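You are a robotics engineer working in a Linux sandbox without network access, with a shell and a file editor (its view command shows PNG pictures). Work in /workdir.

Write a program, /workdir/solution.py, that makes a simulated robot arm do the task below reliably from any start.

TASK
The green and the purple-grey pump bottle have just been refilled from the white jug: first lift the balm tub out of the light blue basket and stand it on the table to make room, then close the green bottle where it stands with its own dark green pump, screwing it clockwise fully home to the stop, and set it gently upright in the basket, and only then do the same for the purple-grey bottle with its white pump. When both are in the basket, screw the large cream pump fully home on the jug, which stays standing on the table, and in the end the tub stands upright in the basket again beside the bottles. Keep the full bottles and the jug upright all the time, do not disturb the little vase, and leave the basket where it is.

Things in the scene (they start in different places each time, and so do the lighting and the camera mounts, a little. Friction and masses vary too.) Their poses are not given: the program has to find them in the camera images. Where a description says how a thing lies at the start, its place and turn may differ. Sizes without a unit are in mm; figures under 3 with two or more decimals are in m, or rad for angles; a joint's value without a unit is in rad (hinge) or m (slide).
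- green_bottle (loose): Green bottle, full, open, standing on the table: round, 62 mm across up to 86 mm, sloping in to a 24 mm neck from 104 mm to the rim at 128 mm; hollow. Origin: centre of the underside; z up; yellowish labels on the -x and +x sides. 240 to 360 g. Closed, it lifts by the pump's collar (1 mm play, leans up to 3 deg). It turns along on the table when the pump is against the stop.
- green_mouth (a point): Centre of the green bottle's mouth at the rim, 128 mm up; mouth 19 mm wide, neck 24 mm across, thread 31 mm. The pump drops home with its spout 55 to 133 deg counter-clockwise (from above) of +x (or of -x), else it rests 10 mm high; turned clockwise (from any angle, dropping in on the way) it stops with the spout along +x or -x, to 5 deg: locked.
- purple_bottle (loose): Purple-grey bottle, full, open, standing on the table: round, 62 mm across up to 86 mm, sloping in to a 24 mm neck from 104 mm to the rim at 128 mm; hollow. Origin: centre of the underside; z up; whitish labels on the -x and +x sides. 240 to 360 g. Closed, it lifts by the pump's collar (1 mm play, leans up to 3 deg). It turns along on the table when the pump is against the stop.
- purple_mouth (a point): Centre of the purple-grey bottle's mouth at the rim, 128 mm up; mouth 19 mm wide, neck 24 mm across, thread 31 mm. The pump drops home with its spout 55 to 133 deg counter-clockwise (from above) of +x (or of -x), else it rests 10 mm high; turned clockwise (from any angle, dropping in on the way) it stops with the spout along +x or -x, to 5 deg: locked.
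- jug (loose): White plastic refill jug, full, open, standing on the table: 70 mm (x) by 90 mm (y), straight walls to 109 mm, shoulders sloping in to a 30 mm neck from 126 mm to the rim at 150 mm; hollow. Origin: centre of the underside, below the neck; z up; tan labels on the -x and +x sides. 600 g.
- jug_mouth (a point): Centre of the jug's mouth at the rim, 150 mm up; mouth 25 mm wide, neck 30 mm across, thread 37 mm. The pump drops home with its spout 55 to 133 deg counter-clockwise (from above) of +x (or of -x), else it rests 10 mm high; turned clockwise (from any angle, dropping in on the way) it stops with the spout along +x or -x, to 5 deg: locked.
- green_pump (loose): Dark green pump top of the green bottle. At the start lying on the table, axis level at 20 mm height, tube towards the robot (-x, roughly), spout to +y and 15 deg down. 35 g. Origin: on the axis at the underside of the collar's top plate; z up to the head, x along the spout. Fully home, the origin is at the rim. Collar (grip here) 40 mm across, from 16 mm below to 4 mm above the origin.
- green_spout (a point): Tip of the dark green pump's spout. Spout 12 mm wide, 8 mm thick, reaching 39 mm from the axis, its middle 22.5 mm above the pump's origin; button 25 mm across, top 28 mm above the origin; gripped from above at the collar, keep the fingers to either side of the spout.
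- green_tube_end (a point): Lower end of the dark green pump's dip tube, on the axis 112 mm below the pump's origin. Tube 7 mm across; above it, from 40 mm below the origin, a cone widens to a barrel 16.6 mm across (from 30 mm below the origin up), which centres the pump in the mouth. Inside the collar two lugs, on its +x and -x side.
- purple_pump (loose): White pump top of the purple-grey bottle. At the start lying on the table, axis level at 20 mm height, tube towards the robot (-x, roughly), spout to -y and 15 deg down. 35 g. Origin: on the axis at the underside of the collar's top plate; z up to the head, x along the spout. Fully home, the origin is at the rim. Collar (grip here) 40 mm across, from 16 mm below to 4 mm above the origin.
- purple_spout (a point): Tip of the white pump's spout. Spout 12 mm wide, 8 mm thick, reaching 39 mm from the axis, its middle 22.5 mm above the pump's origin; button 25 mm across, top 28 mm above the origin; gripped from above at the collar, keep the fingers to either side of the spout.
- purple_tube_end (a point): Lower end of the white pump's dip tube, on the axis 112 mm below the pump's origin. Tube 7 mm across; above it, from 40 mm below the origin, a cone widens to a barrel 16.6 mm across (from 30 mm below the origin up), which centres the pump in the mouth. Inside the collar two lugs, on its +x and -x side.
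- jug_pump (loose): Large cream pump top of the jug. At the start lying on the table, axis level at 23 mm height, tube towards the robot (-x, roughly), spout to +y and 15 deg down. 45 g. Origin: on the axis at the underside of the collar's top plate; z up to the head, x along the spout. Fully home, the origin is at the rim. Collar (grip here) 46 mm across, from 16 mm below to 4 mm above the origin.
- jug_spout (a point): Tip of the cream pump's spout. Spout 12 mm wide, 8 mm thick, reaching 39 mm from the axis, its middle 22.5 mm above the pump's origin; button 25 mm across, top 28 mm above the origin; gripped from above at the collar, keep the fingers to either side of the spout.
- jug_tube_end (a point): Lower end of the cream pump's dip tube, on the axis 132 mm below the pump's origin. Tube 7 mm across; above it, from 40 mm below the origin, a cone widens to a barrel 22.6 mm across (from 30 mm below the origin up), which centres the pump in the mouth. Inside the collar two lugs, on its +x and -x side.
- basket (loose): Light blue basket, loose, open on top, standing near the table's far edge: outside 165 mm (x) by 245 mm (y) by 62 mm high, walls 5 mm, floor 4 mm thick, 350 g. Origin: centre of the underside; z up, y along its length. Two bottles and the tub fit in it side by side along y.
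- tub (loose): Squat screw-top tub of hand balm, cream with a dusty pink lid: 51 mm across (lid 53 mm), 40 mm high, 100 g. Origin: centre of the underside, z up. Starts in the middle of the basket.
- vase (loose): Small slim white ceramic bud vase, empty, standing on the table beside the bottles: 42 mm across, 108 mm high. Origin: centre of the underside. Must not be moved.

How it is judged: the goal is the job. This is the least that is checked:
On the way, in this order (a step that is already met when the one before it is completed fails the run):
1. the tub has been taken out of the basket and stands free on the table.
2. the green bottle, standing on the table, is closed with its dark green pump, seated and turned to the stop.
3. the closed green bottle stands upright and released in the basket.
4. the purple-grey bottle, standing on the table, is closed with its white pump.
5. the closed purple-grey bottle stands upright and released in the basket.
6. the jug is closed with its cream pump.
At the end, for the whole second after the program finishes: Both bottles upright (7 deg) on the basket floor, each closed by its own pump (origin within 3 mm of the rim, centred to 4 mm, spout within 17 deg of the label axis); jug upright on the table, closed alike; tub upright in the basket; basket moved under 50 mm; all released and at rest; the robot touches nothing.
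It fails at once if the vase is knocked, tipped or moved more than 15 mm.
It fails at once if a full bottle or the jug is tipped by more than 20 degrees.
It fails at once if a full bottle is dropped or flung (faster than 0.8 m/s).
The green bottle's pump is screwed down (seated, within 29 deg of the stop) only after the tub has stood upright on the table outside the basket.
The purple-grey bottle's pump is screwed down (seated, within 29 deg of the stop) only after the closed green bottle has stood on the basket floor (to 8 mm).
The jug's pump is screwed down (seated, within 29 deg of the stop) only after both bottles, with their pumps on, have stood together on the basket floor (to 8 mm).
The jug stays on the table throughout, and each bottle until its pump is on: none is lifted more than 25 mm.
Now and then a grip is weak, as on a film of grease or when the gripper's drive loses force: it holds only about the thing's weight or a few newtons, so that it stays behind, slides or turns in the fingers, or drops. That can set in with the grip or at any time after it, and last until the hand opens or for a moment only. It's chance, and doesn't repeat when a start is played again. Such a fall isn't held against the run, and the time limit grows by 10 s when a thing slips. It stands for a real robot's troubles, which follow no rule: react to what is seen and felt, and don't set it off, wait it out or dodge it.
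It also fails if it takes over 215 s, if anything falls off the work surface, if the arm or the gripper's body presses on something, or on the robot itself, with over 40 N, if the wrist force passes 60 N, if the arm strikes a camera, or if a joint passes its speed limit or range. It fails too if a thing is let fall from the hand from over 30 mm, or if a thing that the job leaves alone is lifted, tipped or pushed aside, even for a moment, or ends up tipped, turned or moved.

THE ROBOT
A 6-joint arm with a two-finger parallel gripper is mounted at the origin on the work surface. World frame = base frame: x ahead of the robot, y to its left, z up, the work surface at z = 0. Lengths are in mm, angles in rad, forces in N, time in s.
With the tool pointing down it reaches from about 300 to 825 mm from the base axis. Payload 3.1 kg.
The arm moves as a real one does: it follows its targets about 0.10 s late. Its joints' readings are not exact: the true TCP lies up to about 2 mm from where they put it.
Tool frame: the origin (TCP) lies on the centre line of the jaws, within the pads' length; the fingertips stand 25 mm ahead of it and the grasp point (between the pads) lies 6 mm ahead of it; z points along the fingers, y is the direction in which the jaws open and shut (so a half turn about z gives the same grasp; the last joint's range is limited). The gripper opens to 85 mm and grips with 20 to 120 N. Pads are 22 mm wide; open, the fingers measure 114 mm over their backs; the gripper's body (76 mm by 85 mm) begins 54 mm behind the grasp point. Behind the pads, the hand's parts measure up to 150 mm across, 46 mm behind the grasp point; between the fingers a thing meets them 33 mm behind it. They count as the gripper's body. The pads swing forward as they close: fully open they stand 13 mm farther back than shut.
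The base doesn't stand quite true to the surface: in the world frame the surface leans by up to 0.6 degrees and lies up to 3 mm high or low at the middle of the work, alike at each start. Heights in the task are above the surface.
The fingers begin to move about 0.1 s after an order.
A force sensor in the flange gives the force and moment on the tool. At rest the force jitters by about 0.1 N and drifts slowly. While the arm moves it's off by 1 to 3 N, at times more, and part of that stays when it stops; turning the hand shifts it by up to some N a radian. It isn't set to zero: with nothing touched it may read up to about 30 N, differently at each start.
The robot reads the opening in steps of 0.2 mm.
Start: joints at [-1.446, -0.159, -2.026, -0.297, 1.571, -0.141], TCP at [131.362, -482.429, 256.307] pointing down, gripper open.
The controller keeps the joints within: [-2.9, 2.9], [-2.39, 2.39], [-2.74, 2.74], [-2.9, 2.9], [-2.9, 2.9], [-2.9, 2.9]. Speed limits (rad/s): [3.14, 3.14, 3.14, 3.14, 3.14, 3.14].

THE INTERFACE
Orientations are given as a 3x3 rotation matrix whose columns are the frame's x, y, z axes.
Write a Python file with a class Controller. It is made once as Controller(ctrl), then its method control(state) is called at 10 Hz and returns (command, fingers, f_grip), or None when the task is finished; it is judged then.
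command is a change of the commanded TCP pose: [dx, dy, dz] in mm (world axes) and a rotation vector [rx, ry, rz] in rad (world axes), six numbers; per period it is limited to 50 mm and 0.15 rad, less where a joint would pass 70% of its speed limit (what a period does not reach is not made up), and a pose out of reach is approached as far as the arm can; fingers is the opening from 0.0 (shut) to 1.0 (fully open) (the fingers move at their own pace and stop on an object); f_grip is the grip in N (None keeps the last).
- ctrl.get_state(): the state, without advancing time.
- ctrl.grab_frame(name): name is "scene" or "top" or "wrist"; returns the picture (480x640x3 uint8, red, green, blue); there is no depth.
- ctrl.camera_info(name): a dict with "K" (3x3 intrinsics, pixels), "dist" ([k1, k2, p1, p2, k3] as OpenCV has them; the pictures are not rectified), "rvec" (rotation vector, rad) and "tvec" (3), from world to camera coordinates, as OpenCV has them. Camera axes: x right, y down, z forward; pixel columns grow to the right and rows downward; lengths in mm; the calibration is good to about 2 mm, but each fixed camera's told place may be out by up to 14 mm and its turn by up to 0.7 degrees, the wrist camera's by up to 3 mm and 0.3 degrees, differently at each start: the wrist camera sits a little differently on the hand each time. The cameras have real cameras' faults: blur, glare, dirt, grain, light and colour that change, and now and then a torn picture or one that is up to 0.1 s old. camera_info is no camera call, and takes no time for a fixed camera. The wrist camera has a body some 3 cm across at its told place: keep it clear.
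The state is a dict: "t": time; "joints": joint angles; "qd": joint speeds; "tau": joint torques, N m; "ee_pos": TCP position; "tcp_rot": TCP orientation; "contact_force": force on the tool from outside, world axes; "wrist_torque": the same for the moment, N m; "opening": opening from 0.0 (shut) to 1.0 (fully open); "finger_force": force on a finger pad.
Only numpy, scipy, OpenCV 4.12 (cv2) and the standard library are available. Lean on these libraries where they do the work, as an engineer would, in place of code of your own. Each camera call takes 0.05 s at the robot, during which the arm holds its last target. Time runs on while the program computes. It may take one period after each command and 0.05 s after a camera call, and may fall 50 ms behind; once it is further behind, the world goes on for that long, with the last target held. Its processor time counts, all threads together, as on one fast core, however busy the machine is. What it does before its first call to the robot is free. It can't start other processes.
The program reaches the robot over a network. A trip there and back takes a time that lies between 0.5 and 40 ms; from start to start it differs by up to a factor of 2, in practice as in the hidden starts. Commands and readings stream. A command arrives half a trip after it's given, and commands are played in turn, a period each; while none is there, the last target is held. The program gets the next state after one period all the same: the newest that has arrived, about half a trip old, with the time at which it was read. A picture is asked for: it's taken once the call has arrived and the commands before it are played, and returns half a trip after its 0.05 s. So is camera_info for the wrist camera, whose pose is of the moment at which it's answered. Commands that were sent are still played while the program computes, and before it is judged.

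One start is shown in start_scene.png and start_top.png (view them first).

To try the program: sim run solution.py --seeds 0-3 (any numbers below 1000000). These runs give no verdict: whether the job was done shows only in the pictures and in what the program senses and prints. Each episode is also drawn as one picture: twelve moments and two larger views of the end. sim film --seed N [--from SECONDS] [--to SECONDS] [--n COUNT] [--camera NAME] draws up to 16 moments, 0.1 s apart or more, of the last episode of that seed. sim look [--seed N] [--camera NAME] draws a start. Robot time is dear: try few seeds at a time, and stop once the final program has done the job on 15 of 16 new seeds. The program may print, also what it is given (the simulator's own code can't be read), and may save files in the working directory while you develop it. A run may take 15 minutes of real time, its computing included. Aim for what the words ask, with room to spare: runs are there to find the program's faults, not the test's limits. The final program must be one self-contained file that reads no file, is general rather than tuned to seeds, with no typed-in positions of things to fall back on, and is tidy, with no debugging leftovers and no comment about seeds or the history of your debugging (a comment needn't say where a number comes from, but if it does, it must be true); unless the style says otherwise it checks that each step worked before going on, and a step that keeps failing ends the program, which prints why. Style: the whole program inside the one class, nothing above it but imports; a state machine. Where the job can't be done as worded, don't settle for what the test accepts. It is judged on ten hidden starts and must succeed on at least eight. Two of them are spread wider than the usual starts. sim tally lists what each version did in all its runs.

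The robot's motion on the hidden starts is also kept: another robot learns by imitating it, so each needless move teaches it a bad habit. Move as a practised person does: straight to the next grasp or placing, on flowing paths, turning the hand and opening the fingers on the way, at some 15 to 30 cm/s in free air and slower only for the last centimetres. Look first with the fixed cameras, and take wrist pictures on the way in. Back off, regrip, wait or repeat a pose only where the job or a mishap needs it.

View /workdir/start_scene.png

View /workdir/start_top.png

```bash
cd /workdir; ls -la; sim --help; for c in run film look tally; do sim $c --help; done; nproc; python3 -V
```

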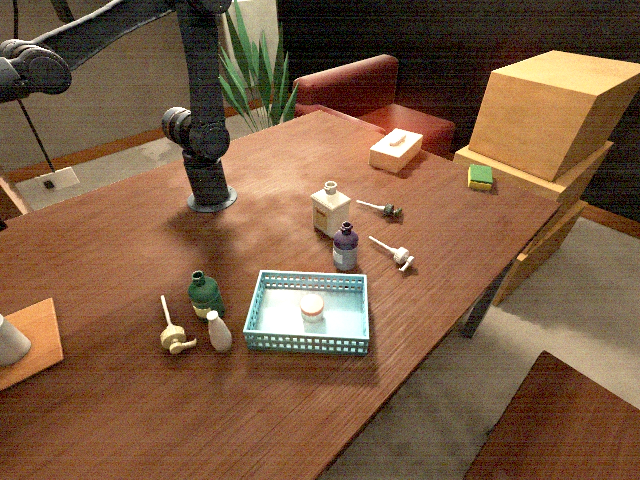

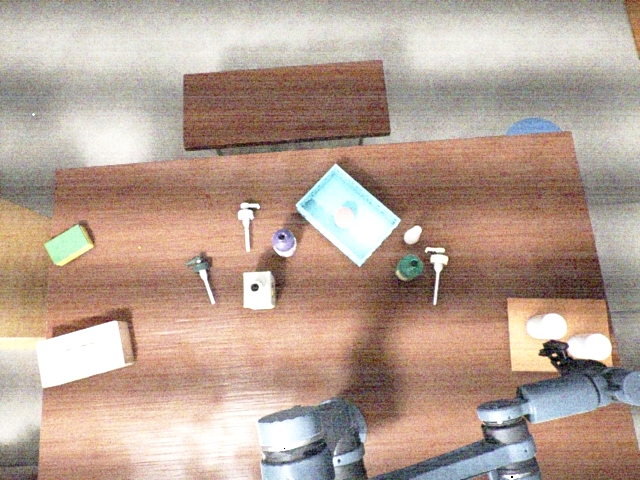

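```text
total 1268
drwxr-xr-x  3 agent agent   4096 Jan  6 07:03 .
drwxr-xr-x 23 root  root    4096 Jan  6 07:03 ..
drwxr-xr-x  2 agent agent   4096 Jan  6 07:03 pics
-rw-r--r--  1 agent agent 677784 Jan  1  1970 start_scene.png
-rw-r--r--  1 agent agent 604513 Jan  1  1970 start_top.png
usage: sim [-h] {run,look,film,tally} ...

positional arguments:
  {run,look,film,tally}

options:
  -h, --help            show this help message and exit
usage: sim run [-h] [--seeds SEEDS] [--film] program

positional arguments:
  program

options:
  -h, --help     show this help message and exit
  --seeds SEEDS
  --film
usage: sim film [-h] [--seed SEED] [--from START] [--to STOP] [--n N]
                [--camera CAMERA]

options:
  -h, --help       show this help message and exit
  --seed SEED
  --from START
  --to STOP
  --n N
  --camera CAMERA
usage: sim look [-h] [--seed SEED] [--camera CAMERA]

options:
  -h, --help       show this help message and exit
  --seed SEED
  --camera CAMERA
usage: sim tally [-h] [program]

positional arguments:
  program

options:
  -h, --help  show this help message and exit
4
Python 3.13.15
```

```bash
cd /workdir; for s in 0 1 2 3; do sim look --seed $s; done; sim look --seed 0 --camera wrist; ls -la pics; python3 -c "import cv2,scipy,numpy;print(cv2.__version__,scipy.__version__,numpy.__version__)"; pip list 2>/dev/null
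```

```text
picture: /workdir/pics/look_1.png
picture: /workdir/pics/look_2.png
picture: /workdir/pics/look_3.png
picture: /workdir/pics/look_4.png
picture: /workdir/pics/look_5.png
total 2252
drwxr-xr-x 2 agent agent   4096 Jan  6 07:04 .
drwxr-xr-x 3 agent agent   4096 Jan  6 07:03 ..
-rw-r--r-- 1 agent agent 697520 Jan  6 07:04 look_1.png
-rw-r--r-- 1 agent agent 392050 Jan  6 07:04 look_2.png
-rw-r--r-- 1 agent agent 392065 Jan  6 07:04 look_3.png
-rw-r--r-- 1 agent agent 392839 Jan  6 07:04 look_4.png
-rw-r--r-- 1 agent agent 417783 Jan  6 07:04 look_5.png
4.12.0 1.16.1 2.3.5
```

View /workdir/pics/look_1.png

View /workdir/pics/look_2.png

View /workdir/pics/look_3.png

View /workdir/pics/look_5.png

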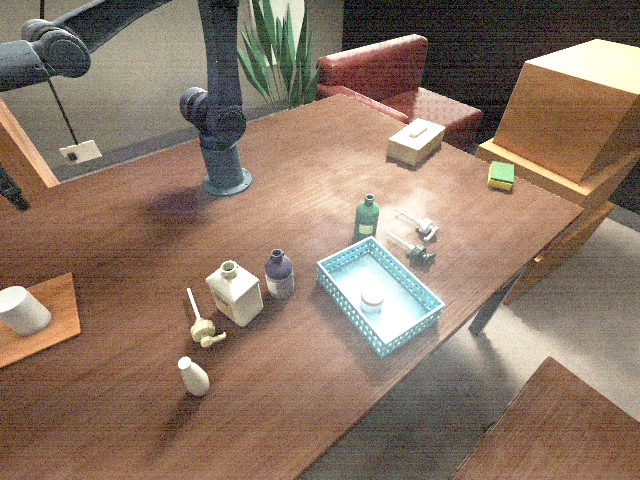

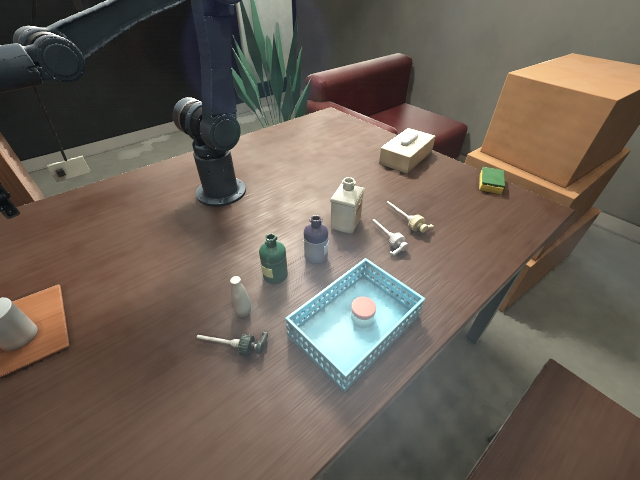

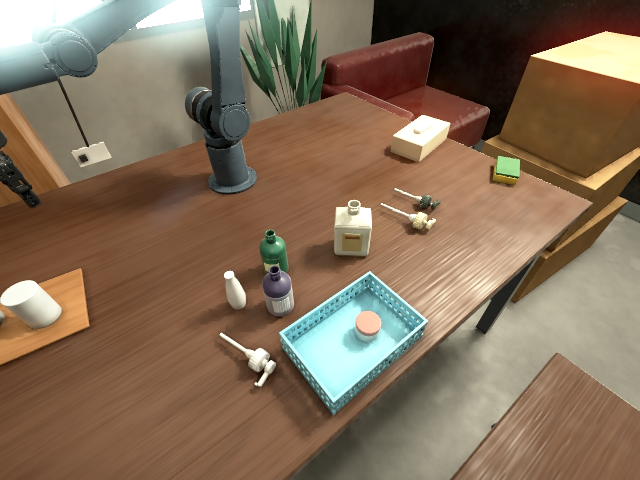

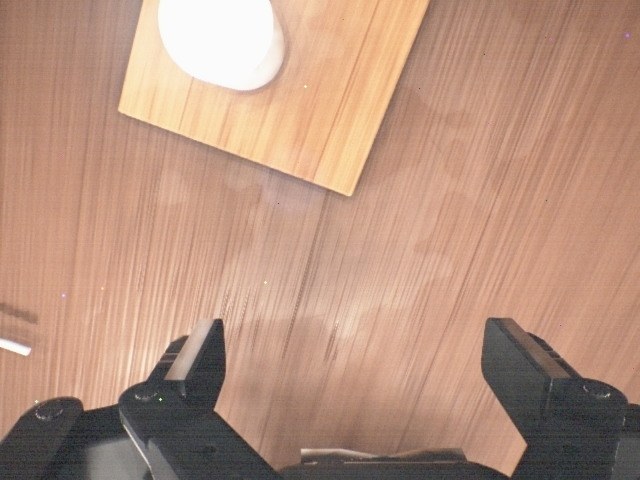

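```bash
mkdir -p /workdir/dev/data; cd /workdir; cat > dev/probe0.py <<'E'
import numpy as np, cv2, pickle, os, time
class Controller:
    def __init__(s, ctrl):
        s.c=ctrl
        d={'state':ctrl.get_state()}
        for n in ('scene','top','wrist'):
            d[n]=[ctrl.grab_frame(n) for _ in range(3 if n!='wrist' else 1)]
            d[n+'_info']=ctrl.camera_info(n)
        print(os.getcwd(), {k:v for k,v in d.items() if 'info' in k or k=='state'})
        pickle.dump(d,open('/workdir/dev/data/start_%d.pkl'%time.time_ns(),'wb'))
    def control(s,st):
        return None
E
time sim run dev/probe0.py --seeds 0-1; ls dev/data pics
```

```text
seed 0: ran (1.81 s)
  peaks (forces smoothed over 0.04 s; joint_speed as a share of its limit): {'wrist_N': 1.29, 'joint_speed': 0.01}
  printed:
    /workdir {'state': {'t': 0.0, 'joints': array([-1.4498116 , -0.15329945, -2.03276957, -0.28932067,  1.57279549,
           -0.14100658]), 'qd': array([ 2.05671952e-03,  2.28861280e-02, -2.70276678e-02,  1.68787031e-02,
           -2.56503135e-04,  5.95891196e-05]), 'tau': array([ 9.80926913e-02, -1.41342070e+01,  1.82125270e+01, -4.45795743e+00,
            3.45381246e-03,  2.82729482e-03]), 'ee_pos': array([ 129.50501811, -479.35724309,  248.56892675]), 'tcp_rot': array([[ 2.58982416e-01, -9.65881973e-01, -3.51025723e-04],
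           [-9.65697517e-01, -2.58940027e-01,  1.94517032e-02],
           [-1.88789440e-02, -4.69866442e-03, -9.99810736e-01]]), 'contact_force': array([  3.85372133,   7.06409607, -11.81049584]), 'wrist_torque': array([ 0.23740751, -0.01913382,  0.06694839]), 'finger_force': 0.0, 'opening': 1.0008196721311475}, 'scene_info': {'K': array([[329.51111111,   0.        , 319.5       ],
           [  0.        , 329.51111111, 239.5       ],
           [  0.        ,   0.        ,   1.        ]]), 'dist': array([-0.0091,  0.0116,  0.    ,  0.    ,  0.    ]), 'rvec': array([ 2.15598664,  1.03187793, -0.43467869]), 'tvec': array([-309.17536027, -179.0189809 , 1119.00949585])}, 'top_info': {'K': array([[435.7 ,   0.  , 324.36],
           [  0.  , 435.16, 240.75],
           [  0.  ,   0.  ,   1.  ]]), 'dist': array([-0.05472,  0.05893, -0.00073,  0.0007 , -0.01938]), 'rvec': array([ 2.07870776, -2.14266115,  0.2301022 ]), 'tvec': array([  11.30619305,  510.62682581, 1146.26502333])}, 'wrist_info': {'K': array([[435.07,   0.  , 317.13],
           [  0.  , 433.92, 243.14],
           [  0.  ,   0.  ,   1.  ]]), 'dist': array([-5.113e-02,  5.475e-02, -3.000e-05,  4.200e-04, -1.768e-02]), 'rvec': array([-0.40175635,  3.04814277,  0.45450701]), 'tvec': array([ 13.30770714, 437.11515618, 514.0196535 ])}}
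seed 1: ran (1.9 s)
  peaks (forces smoothed over 0.04 s; joint_speed as a share of its limit): {'wrist_N': 1.29, 'joint_speed': 0.01}
  printed:
    /workdir {'state': {'t': 0.0, 'joints': array([-1.4498087 , -0.15329679, -2.03277362, -0.28932356,  1.57279631,
           -0.1409989 ]), 'qd': array([ 0.00130973,  0.0234127 , -0.02686835,  0.01728332,  0.00182214,
            0.00100212]), 'tau': array([ 9.96853588e-02, -1.41438378e+01,  1.82161620e+01, -4.45686673e+00,
            1.15696915e-02,  6.72889456e-03]), 'ee_pos': array([ 129.50650147, -479.35620558,  248.56600765]), 'tcp_rot': array([[ 2.58977792e-01, -9.65883212e-01, -3.50728854e-04],
           [-9.65698684e-01, -2.58935380e-01,  1.94555937e-02],
           [-1.88826475e-02, -4.69986831e-03, -9.99810661e-01]]), 'contact_force': array([ 0.95726588, -6.9787895 , -3.0520897 ]), 'wrist_torque': array([ 0.02184408, -0.00106561,  0.02320534]), 'finger_force': 0.0, 'opening': 1.0008196721311475}, 'scene_info': {'K': array([[329.51111111,   0.        , 319.5       ],
           [  0.        , 329.51111111, 239.5       ],
           [  0.        ,   0.        ,   1.        ]]), 'dist': array([-0.0091,  0.0116,  0.    ,  0.    ,  0.    ]), 'rvec': array([ 2.12472668,  0.98124977, -0.43190849]), 'tvec': array([-330.60796861, -167.73504229, 1099.376605  ])}, 'top_info': {'K': array([[435.7 ,   0.  , 324.36],
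           [  0.  , 435.16, 240.75],
           [  0.  ,   0.  ,   1.  ]]), 'dist': array([-0.05472,  0.05893, -0.00073,  0.0007 , -0.01938]), 'rvec': array([ 2.05877693, -2.14322957,  0.22639421]), 'tvec': array([  41.09872617,  495.8455148 , 1162.22452251])}, 'wrist_info': {'K': array([[435.07,   0.  , 317.13],
           [  0.  , 433.92, 243.14],
           [  0.  ,   0.  ,   1.  ]]), 'dist': array([-5.113e-02,  5.475e-02, -3.000e-05,  4.200e-04, -1.768e-02]), 'rvec': array([-0.40179169,  3.04826577,  0.45365268]), 'tvec': array([ 13.27932578, 437.34420599, 514.06217857])}}
2 run
dev/data:
start_1799219113430382113.pkl
start_1799219114295188297.pkl

pics:
look_1.png
look_2.png
look_3.png
look_4.png
look_5.png

real	0m16.969s
user	0m0.067s
sys	0m0.008s
```

```bash
cd /workdir; sed -i '/print(os/d' dev/probe0.py; time sim run dev/probe0.py --seeds 2-29 | grep -c ran; ls dev/data | wc -l
cat > dev/common.py <<'E'
import numpy as np, cv2, pickle, glob
np.set_printoptions(precision=3,suppress=True,linewidth=160)
def starts():
    return [pickle.load(open(f,'rb')) for f in sorted(glob.glob('/workdir/dev/data/start_*.pkl'))]
def save(p,im): cv2.imwrite(p,np.ascontiguousarray(im[...,::-1]))
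def mont(ims,n):
    ims=list(ims)
    while len(ims)%n: ims.append(np.zeros_like(ims[0]))
    return np.vstack([np.hstack(ims[i:i+n]) for i in range(0,len(ims),n)])
def ortho(im,info,z,xr=(200,850),yr=(-500,500),s=1.5):
    xs=np.arange(xr[1],xr[0],-s); ys=np.arange(yr[1],yr[0],-s)
    X,Y=np.meshgrid(xs,ys,indexing='ij')
    P=np.stack([X,Y,X*0+z],-1).reshape(-1,3).astype(float)
    uv=cv2.projectPoints(P,info['rvec'],info['tvec'],info['K'],info['dist'])[0].reshape(*X.shape,2).astype(np.float32)
    return cv2.remap(im,uv[...,0],uv[...,1],cv2.INTER_CUBIC)
E
cd dev; cat > v1.py <<'E'
from common import *
S=starts()
for n in('top','scene'):
  for d in S[:4]:
    i=d[n+'_info'];R=cv2.Rodrigues(i['rvec'])[0];print(n,-R.T@i['tvec'])
for d in S[:4]:
    i=d['wrist_info'];R=cv2.Rodrigues(i['rvec'])[0];st=d['state']
    print(st['tcp_rot'].T@(-R.T@i['tvec']-st['ee_pos']));print(st['tcp_rot'].T@R.T)
save('a.png',mont([ortho(d['top'][0],d['top_info'],20,s=2) for d in S[:16]],4))
save('b.png',mont([ortho(d['top'][0],d['top_info'],20,s=2) for d in S[16:]],4))
E
python3 v1.py
```

```text
28
30
top [ 257.051    4.726 1228.289]
top [ 229.715   18.373 1243.065]
top [ 260.315   15.253 1256.413]
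top [ 248.22    31.556 1257.183]
scene [ 914.194 -337.409  655.914]
scene [ 920.247 -356.658  609.923]
scene [ 932.677 -338.517  635.529]
scene [ 930.842 -324.89   633.632]
[  69.091  -10.841 -117.262]
[[-0.001 -0.962 -0.273]
 [ 1.    -0.    -0.   ]
 [ 0.    -0.273  0.962]]
[  69.116  -10.85  -117.552]
[[-0.001 -0.962 -0.272]
 [ 1.    -0.    -0.   ]
 [ 0.    -0.272  0.962]]
[  69.083  -10.812 -117.097]
[[-0.001 -0.962 -0.273]
 [ 1.    -0.001 -0.   ]
 [ 0.    -0.273  0.962]]
[  69.093  -10.817 -117.264]
[[-0.001 -0.962 -0.273]
 [ 1.    -0.001 -0.   ]
 [ 0.    -0.273  0.962]]

real	2m38.517s
user	0m0.053s
sys	0m0.017s
```

View /workdir/dev/a.png

View /workdir/dev/b.png

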